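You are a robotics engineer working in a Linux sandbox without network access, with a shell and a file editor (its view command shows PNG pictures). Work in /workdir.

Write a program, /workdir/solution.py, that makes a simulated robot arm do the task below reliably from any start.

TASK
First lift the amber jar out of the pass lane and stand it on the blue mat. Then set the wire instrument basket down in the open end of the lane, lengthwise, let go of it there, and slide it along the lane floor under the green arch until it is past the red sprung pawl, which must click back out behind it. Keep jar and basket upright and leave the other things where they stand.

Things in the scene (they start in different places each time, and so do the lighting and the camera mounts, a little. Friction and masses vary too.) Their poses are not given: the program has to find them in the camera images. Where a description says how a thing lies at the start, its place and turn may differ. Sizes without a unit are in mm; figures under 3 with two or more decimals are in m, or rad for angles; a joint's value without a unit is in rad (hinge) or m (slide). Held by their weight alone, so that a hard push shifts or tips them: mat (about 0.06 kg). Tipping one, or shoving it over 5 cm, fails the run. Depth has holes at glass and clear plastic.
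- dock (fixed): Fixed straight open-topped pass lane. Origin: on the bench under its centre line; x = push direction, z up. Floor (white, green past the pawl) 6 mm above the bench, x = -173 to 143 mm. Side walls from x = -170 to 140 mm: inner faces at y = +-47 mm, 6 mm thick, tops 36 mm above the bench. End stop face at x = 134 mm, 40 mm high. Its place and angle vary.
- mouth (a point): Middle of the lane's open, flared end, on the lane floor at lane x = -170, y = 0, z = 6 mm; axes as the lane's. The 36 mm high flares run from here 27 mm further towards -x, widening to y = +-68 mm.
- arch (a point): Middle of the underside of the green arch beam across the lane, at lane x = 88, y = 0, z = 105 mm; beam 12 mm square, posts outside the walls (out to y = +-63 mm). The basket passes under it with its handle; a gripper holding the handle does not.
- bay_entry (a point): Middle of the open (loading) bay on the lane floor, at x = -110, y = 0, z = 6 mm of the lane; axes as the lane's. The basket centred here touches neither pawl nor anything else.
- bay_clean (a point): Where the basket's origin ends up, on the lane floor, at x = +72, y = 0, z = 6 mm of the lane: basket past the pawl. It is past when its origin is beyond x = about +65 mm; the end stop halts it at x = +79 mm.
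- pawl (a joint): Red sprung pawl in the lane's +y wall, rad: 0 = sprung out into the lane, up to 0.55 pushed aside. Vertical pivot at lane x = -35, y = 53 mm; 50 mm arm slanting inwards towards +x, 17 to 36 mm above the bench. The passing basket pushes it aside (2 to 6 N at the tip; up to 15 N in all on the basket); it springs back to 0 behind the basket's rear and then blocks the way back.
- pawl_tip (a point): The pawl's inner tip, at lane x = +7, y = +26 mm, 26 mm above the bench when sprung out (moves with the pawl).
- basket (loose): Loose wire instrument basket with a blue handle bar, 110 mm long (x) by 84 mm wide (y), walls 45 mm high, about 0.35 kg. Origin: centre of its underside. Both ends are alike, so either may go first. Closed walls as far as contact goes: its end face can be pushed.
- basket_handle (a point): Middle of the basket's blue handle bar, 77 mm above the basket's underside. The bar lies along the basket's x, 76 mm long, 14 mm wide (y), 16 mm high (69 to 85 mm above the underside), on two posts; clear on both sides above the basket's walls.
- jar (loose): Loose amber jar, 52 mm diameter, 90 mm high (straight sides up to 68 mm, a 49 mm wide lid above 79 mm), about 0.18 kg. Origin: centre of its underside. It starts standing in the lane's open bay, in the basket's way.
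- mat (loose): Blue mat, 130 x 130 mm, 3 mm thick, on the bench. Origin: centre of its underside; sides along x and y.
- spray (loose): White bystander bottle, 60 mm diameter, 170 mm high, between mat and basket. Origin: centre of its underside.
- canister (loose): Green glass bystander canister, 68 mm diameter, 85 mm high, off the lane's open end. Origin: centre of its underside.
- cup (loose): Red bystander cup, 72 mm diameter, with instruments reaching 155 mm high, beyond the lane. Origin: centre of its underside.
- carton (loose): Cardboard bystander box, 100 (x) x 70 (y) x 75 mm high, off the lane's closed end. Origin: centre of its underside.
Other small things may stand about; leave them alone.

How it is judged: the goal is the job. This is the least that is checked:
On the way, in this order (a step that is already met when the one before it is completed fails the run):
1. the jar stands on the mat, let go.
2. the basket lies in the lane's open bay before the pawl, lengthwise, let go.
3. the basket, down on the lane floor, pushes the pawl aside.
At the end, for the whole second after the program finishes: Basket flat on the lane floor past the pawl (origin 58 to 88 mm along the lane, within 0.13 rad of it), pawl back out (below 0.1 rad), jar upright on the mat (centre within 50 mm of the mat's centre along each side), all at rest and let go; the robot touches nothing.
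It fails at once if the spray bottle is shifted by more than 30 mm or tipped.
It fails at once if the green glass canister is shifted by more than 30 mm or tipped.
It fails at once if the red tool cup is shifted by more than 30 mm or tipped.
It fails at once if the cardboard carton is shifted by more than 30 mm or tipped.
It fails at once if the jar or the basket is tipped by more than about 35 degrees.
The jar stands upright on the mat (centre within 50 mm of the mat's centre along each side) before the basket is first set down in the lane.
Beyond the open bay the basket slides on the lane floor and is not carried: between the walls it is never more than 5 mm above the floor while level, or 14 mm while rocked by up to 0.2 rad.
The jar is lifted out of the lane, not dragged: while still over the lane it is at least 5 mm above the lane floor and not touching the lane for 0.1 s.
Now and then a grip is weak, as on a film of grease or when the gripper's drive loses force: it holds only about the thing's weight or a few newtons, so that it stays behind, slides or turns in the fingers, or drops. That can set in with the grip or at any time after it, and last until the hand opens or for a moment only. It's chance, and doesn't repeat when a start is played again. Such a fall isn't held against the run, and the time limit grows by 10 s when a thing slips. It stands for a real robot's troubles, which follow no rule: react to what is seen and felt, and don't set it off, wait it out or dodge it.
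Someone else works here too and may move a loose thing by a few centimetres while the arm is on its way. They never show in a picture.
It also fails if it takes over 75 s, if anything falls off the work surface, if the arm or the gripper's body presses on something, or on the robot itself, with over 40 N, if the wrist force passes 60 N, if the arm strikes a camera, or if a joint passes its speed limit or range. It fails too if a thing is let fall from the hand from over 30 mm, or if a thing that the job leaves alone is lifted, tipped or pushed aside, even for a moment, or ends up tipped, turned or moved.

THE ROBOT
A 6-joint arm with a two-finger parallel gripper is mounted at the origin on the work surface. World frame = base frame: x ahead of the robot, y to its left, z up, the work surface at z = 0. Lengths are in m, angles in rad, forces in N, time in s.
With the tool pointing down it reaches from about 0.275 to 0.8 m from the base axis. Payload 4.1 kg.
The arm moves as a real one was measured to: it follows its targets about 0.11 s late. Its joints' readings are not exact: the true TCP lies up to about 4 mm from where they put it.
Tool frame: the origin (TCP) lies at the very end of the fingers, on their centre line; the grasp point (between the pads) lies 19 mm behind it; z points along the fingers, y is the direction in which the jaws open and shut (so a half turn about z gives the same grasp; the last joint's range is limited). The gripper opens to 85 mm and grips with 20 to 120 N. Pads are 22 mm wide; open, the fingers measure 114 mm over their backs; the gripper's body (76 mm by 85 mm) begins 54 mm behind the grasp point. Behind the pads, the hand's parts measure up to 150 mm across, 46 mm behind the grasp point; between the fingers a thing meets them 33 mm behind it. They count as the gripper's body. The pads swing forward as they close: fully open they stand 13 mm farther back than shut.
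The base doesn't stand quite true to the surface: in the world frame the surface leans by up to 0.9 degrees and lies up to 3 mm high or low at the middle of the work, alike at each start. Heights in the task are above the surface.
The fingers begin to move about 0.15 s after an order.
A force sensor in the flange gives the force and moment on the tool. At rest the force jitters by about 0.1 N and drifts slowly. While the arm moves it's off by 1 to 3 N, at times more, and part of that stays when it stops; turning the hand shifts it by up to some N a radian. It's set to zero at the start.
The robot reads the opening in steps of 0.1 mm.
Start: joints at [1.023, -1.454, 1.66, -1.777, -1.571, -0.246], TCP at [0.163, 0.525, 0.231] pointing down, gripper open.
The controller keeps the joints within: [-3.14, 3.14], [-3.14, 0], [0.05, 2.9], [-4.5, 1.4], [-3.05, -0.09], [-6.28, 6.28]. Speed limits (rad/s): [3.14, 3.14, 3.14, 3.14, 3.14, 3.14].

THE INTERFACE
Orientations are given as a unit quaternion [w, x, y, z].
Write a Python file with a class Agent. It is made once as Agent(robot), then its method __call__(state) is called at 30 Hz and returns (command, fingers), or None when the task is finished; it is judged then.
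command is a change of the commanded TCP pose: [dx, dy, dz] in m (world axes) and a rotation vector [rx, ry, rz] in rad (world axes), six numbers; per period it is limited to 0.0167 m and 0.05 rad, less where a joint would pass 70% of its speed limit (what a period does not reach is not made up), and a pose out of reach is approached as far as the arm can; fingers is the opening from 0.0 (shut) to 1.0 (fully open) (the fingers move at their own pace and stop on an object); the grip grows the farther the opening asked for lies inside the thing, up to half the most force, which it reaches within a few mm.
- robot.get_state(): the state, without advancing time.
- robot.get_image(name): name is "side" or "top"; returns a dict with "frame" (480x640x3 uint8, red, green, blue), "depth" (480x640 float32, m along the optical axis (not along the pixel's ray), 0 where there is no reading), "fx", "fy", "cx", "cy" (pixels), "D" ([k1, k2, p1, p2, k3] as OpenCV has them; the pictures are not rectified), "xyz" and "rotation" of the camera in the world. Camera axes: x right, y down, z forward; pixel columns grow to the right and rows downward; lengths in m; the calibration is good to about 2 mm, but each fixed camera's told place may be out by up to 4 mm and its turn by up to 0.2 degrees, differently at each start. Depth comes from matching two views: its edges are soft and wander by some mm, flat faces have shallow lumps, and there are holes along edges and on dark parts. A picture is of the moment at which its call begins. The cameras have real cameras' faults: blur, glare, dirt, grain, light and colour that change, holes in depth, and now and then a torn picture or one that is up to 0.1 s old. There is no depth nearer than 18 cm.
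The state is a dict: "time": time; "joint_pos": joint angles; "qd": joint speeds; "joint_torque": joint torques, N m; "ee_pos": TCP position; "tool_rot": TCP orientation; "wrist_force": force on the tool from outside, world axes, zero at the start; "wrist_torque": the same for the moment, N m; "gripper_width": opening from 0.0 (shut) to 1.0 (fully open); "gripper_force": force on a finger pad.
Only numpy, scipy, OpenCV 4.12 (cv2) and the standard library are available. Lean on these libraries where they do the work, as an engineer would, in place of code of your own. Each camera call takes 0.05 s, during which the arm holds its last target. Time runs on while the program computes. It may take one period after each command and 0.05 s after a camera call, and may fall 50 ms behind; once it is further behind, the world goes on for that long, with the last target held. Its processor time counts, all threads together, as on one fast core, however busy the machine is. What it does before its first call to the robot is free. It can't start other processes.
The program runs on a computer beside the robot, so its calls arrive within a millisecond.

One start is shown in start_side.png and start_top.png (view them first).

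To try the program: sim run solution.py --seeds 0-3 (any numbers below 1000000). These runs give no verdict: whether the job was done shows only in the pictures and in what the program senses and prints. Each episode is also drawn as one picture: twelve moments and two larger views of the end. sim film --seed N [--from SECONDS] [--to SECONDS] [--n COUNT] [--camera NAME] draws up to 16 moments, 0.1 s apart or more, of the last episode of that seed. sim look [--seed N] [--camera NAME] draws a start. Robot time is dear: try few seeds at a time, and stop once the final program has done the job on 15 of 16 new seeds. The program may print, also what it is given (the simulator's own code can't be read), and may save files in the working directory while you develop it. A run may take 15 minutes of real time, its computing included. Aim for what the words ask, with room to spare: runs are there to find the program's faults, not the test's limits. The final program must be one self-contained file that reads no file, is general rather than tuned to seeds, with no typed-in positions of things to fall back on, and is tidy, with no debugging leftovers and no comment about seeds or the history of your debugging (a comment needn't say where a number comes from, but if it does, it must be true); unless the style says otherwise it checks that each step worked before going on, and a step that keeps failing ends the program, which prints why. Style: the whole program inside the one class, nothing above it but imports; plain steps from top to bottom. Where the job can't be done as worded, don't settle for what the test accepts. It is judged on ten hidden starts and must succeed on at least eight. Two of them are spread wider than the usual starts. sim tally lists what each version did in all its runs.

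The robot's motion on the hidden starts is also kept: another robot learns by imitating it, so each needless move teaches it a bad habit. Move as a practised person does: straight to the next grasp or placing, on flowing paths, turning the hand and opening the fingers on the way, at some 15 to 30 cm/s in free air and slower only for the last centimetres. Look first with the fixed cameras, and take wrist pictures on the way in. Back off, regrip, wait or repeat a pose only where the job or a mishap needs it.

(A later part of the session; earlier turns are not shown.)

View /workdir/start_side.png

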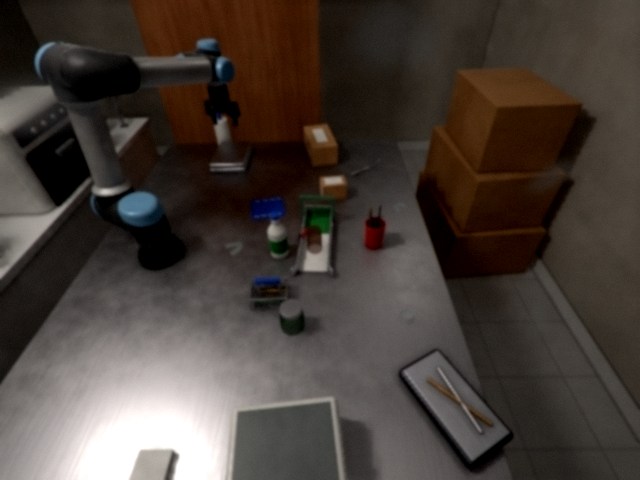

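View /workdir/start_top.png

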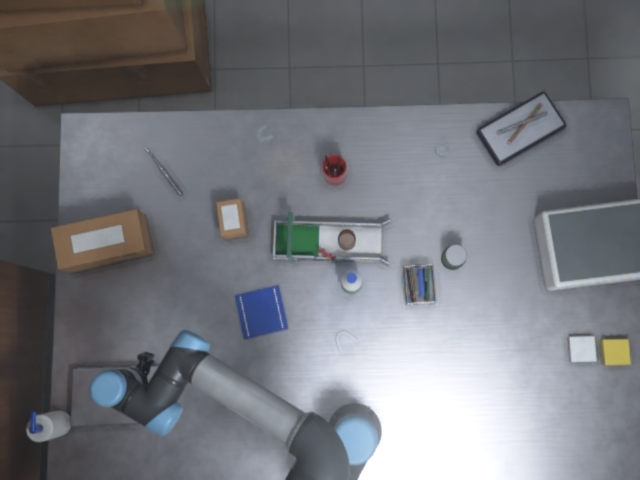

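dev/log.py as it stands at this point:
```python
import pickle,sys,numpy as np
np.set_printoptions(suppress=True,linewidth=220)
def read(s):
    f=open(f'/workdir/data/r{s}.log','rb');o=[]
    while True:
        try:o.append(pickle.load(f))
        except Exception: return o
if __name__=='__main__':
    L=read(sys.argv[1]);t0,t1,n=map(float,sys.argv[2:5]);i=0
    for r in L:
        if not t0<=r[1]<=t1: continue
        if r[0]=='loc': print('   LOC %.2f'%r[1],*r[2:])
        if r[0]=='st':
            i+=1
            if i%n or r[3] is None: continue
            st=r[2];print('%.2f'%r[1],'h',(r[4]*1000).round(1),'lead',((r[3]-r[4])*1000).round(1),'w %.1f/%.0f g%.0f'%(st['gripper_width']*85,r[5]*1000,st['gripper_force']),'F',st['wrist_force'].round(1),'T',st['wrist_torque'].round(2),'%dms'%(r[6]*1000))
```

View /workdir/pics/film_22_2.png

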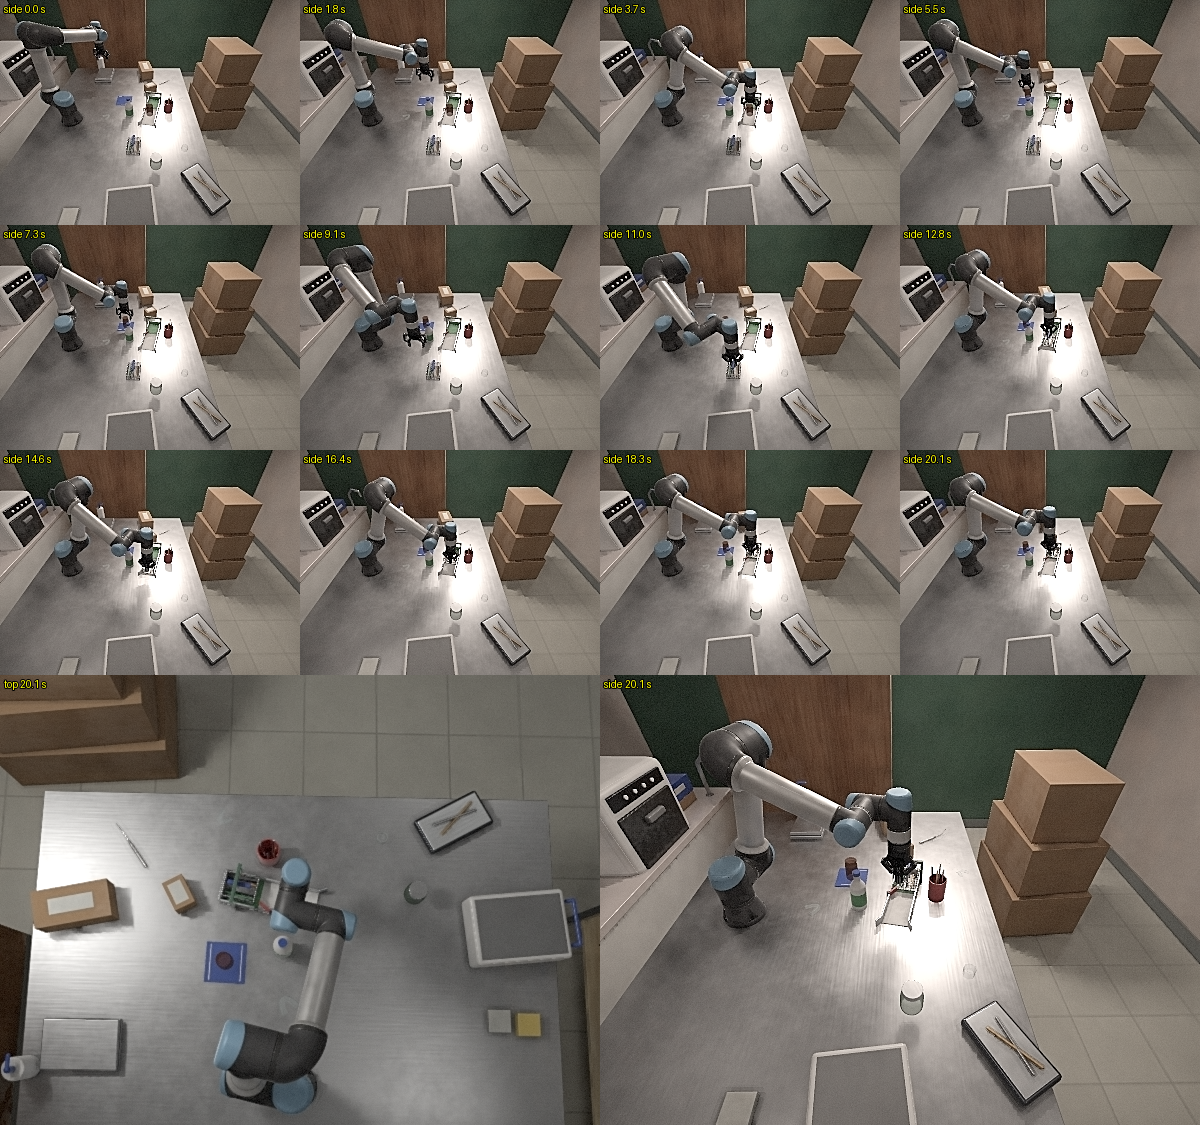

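```bash
cd /workdir; python3 dev/log.py 2 13.35 13.75 1; python3 dev/log.py 2 6.7 6.95 1; python3 dev/log.py 2 3.8 4.1 1; python3 dev/log.py 2 17.4 17.75 1; cd dev; python3 - <<'E'
from log import *
S=[r for r in read(2) if r[0]=='st'];t=np.array([r[1] for r in S]);p=np.array([r[2]['ee_pos'] for r in S])
v=np.linalg.norm(np.diff(p,axis=0),axis=1)/np.diff(t)
print(np.c_[t[1:],v][(t[1:]<.6)|((t[1:]>1.8)&(t[1:]<3.3))].round(2).tolist())
print(S[-1][7])
E
```

```text
13.35 h [ 588.2   -1.    65.7 1364.5] lead [ 0.3 -0.1 -1.8 -0. ] w 12.9/0 g59 F [ 0.  -0.2 -4.4] T [ 0.02 -0.01 -0.01] 0ms
13.38 h [ 588.2   -1.    65.2 1364.5] lead [ 0.3 -0.1 -1.7 -0. ] w 12.9/0 g59 F [-0.  -0.5 -3.9] T [ 0.02 -0.01 -0.01] 0ms
13.42 h [ 588.2   -1.    64.7 1364.5] lead [ 0.3 -0.1 -1.8 -0. ] w 12.9/0 g59 F [-0.3 -0.4 -3.7] T [ 0.02 -0.   -0.01] 0ms
13.45 h [ 588.2   -1.    64.2 1364.5] lead [ 0.3 -0.1 -1.8 -0. ] w 12.9/0 g59 F [-0.6 -0.3 -3.7] T [ 0.01 -0.02 -0.01] 0ms
13.48 h [ 588.2   -1.    63.7 1364.5] lead [ 0.3 -0.1 -1.8  0. ] w 12.9/0 g59 F [-0.2 -0.2 -3.5] T [ 0.02 -0.    0.  ] 0ms
13.52 h [ 588.3   -1.    63.4 1364.5] lead [0. 0. 0. 0.] w 12.9/0 g61 F [-1.6  0.2  6.7] T [ 0.11  0.52 -0.02] 0ms
13.55 h [ 588.6   -1.1   63.4 1364.5] lead [-0.3  0.1  0.1 -0. ] w 12.9/36 g62 F [-3.3  0.6 12.7] T [ 0.21  0.94 -0.01] 0ms
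13.58 h [ 588.7   -1.1   63.4 1364.5] lead [-0.4  0.1 -0.  -0. ] w 12.9/36 g61 F [-1.7 -0.   7.8] T [ 0.14  0.54 -0.01] 0ms
13.62 h [ 588.7   -1.1   63.5 1364.5] lead [-0.4  0.1 -0.1 -0. ] w 12.9/36 g60 F [ 1.6 -0.2  2.7] T [ 0.01 -0.25 -0.  ] 0ms
13.65 h [ 588.6   -1.1   63.5 1364.4] lead [-0.3  0.  -0.1  0. ] w 12.9/36 g60 F [ 1.2 -0.   1.4] T [ 0.02 -0.15  0.01] 0ms
13.68 h [ 588.5   -1.1   63.5 1364.5] lead [-0.2  0.  -0.1 -0. ] w 12.9/36 g60 F [ 0.9 -0.   0.8] T [ 0.02 -0.13  0.01] 0ms
13.72 h [ 588.4   -1.1   63.5 1364.5] lead [-0.1  0.  -0.1 -0. ] w 14.4/36 g0 F [-0.3  0.1 -0.5] T [0.04 0.08 0.  ] 0ms
13.75 h [ 588.3   -1.    63.4 1364.5] lead [-0. -0. -0. -0.] w 18.9/36 g0 F [0.1 0.4 0.4] T [-0.   -0.01  0.01] 0ms
6.72 h [ 390.2  223.6   51.  1364.5] lead [ 0.1  0.  -2.   0. ] w 49.6/0 g62 F [ 0.8  0.3 -2.5] T [ 0.01 -0.01  0.  ] 1ms
6.75 h [ 390.2  223.6   50.5 1364.5] lead [ 0.1  0.  -2.   0. ] w 49.6/0 g63 F [-0.   0.2  0.5] T [-0.07  0.15  0.  ] 0ms
6.78 h [ 390.5  223.6   50.3 1364.5] lead [0. 0. 0. 0.] w 49.6/0 g64 F [-3.  -1.4 16.3] T [-0.28  1.05 -0.01] 0ms
6.82 h [ 390.8  223.7   50.2 1364.5] lead [-0.4 -0.1  0.1 -0. ] w 49.6/78 g65 F [-3.4 -0.9 23.9] T [-0.37  1.45 -0.01] 1ms
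6.85 h [ 391.   223.8   50.3 1364.5] lead [-0.5 -0.1 -0.  -0. ] w 49.6/78 g64 F [-2.5 -1.3 16.9] T [-0.24  1.05 -0.01] 0ms
6.88 h [ 390.9  223.7   50.4 1364.5] lead [-0.5 -0.1 -0.1 -0. ] w 49.6/78 g63 F [1.  0.1 6. ] T [ 0.03 -0.07  0.  ] 0ms
6.92 h [ 390.9  223.7   50.4 1364.5] lead [-0.4 -0.1 -0.1 -0. ] w 49.6/78 g63 F [1.2 0.2 3. ] T [ 0.06 -0.2  -0.  ] 0ms
6.95 h [ 390.8  223.7   50.4 1364.5] lead [-0.3 -0.1 -0.2 -0. ] w 49.6/78 g63 F [1.  0.2 1.7] T [ 0.05 -0.19  0.  ] 0ms
3.80 h [ 594.3   47.6   53.  1364.5] lead [ 0.  0. -0.  0.] w 65.9/0 g0 F [ 0.3 -0.1  0.7] T [-0.01 -0.01  0.  ] 0ms
3.83 h [ 594.3   47.6   53.  1364.5] lead [ 0.  0. -0.  0.] w 61.2/0 g0 F [ 0.  -0.   0.5] T [-0.   -0.02 -0.01] 0ms
3.87 h [ 594.3   47.6   53.  1364.5] lead [ 0. -0. -0. -0.] w 56.3/0 g2 F [-1.4 -0.1  5.1] T [ 0.12  0.78 -0.02] 0ms
3.90 h [ 594.3   47.6   53.  1364.5] lead [-0. -0. -0. -0.] w 51.3/0 g7 F [ 5.4 -1.2  8.2] T [-0.29 -1.21  0.01] 0ms
3.93 h [ 594.8   47.5   53.6 1364.5] lead [-0.5  0.1 -0.6 -0. ] w 49.6/0 g64 F [0.6 0.3 7.7] T [ 0.04 -0.08 -0.  ] 0ms
3.97 h [ 594.8   47.5   53.6 1364.5] lead [-0.4  0.  -0.6 -0. ] w 49.6/0 g63 F [ 0.5 -0.3  6.2] T [ 0.01 -0.2   0.  ] 0ms
4.00 h [ 594.8   47.5   53.6 1364.5] lead [-0.4  0.   0.4 -0. ] w 49.6/0 g63 F [0.8 0.1 6.1] T [-0.   -0.16  0.01] 5ms
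4.03 h [ 594.8   47.5   53.6 1364.5] lead [-0.4  0.1  1.4 -0. ] w 49.6/0 g63 F [0.8 0.1 5.5] T [ 0.02 -0.21  0.01] 0ms
4.07 h [ 594.7   47.5   53.7 1364.5] lead [-0.3  0.1  3.9  0. ] w 49.6/0 g63 F [ 1.4 -0.4  1.1] T [-0.03 -0.21 -0.01] 0ms
4.10 h [ 594.4   47.6   53.8 1364.5] lead [-0.1  0.   7.2  0. ] w 49.6/0 g62 F [ 0.2 -0.4 -2.7] T [ 0.01  0.   -0.01] 0ms
17.42 h [ 615.4  112.6   31.1 1364.4] lead [ 0.4  2.1 -0.1  0.1] w 0.0/0 g0 F [-0.2 -1.1  0.5] T [-0.23  0.06 -0.  ] 0ms
17.45 h [ 615.5  113.    31.1 1364.4] lead [ 0.4  2.1 -0.1  0.1] w 0.0/0 g0 F [ 0.  -1.1 -0. ] T [-0.23  0.06 -0.01] 0ms
17.48 h [ 615.6  113.5   31.1 1364.4] lead [ 0.4  2.1 -0.1  0.1] w 0.0/0 g0 F [ 0.  -1.3 -0. ] T [-0.23  0.06  0.  ] 0ms
17.52 h [ 615.7  113.8   31.1 1364.3] lead [ 0.4  2.3 -0.1  0.2] w 0.0/0 g3 F [-0.6 -7.1  0.9] T [-1.69  0.24  0.01] 0ms
17.55 h [ 615.8  113.9   31.1 1364. ] lead [ 0.4  2.7 -0.1  0.4] w 0.0/0 g6 F [ -3.7 -10.7   3. ] T [-2.64  0.94  0.02] 0ms
17.58 h [ 615.8  114.    31.1 1363.8] lead [0. 0. 0. 0.] w -0.0/0 g8 F [ -5.7 -14.8   4.8] T [-3.56  1.48  0.05] 0ms
17.62 h [ 615.8  114.1   31.1 1363.5] lead [-0.2 -0.9  0.5  0.3] w -0.0/0 g9 F [ -7.6 -18.    6.1] T [-4.42  1.98  0.06] 1ms
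17.65 h [ 615.8  113.9   31.2 1363.2] lead [-0.4 -1.6  0.9  0.6] w -0.0/0 g7 F [ -5.5 -13.6   4. ] T [-3.28  1.5   0.04] 0ms
17.68 h [ 615.8  113.7   31.2 1363.2] lead [-0.8 -3.5  2.1  0.7] w 0.0/0 g3 F [-1.7 -6.1 -1.2] T [-1.46  0.41  0.01] 0ms
17.72 h [ 615.7  113.5   31.4 1363.4] lead [-1.4 -6.3  3.7  0.6] w 0.0/0 g0 F [ 0.2 -0.2 -0.7] T [ 0.04 -0.02 -0.01] 0ms
17.75 h [ 615.5  112.9   31.8 1363.7] lead [-2.  -9.4  5.6  0.4] w 0.0/0 g0 F [-0.2  0.5 -1.6] T [ 0.1  -0.03  0.01] 0ms
[[0.38, 0.0], [0.42, 0.01], [0.45, 0.04], [0.48, 0.09], [0.52, 0.12], [0.55, 0.14], [0.58, 0.17], [1.82, 0.28], [1.85, 0.28], [1.88, 0.28], [1.97, 0.24], [2.0, 0.17], [2.03, 0.21], [2.07, 0.28], [2.1, 0.33], [2.13, 0.35], [2.17, 0.34], [2.25, 0.28], [2.28, 0.18], [2.32, 0.21], [2.35, 0.28], [2.38, 0.33], [2.42, 0.35], [2.45, 0.34], [2.53, 0.28], [2.57, 0.18], [2.6, 0.21], [2.63, 0.28], [2.67, 0.33], [2.7, 0.35], [2.73, 0.33], [2.87, 0.19], [2.9, 0.07], [2.93, 0.12], [2.97, 0.19], [3.0, 0.21], [3.13, 0.12], [3.17, 0.05], [3.2, 0.08], [3.23, 0.12], [3.27, 0.13]]
{'lane': array([0.61038792, 0.10365413, 1.36446543]), 'jar': array([0.39084254, 0.22370591]), 'mat': array([0.39034875, 0.223596  , 2.08323785]), 'basket': array([ 0.58860283, -0.00109993,  1.364484  ]), 'spray': array([0.43973016, 0.03855556, 2.26224033]), 'plane': array([-0.00588721,  0.01030254,  0.00219087]), 'hand_shift': array([ 0.00508507, -0.00176127]), 'camera_shift': {'top': array([0., 0.]), 'side': array([ 0.0048, -0.003 ])}, 'bystanders': [(np.float64(0.748), np.float64(0.092), 0.044, 0.16), (0.4989469647407532, -0.5728307962417603, 0.11433998090028763, 0.175), (0.8680341243743896, -0.5378378629684448, 0.02797133815288544, np.float64(0.05976836638941167)), (0.8415187001228333, -0.4611571133136749, 0.05285110664367676, np.float64(0.06243557265371794)), (0.628187358379364, -0.3910863697528839, 0.04211555761098862, np.float64(0.1091482880080004)), (0.7479813694953918, 0.09767910093069077, 0.042986239910125734, np.float64(0.08934955530955681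)), (0.6089733242988586, 0.3732626140117645, 0.0592689101099968, np.float64(0.10081976072648102))]}
```

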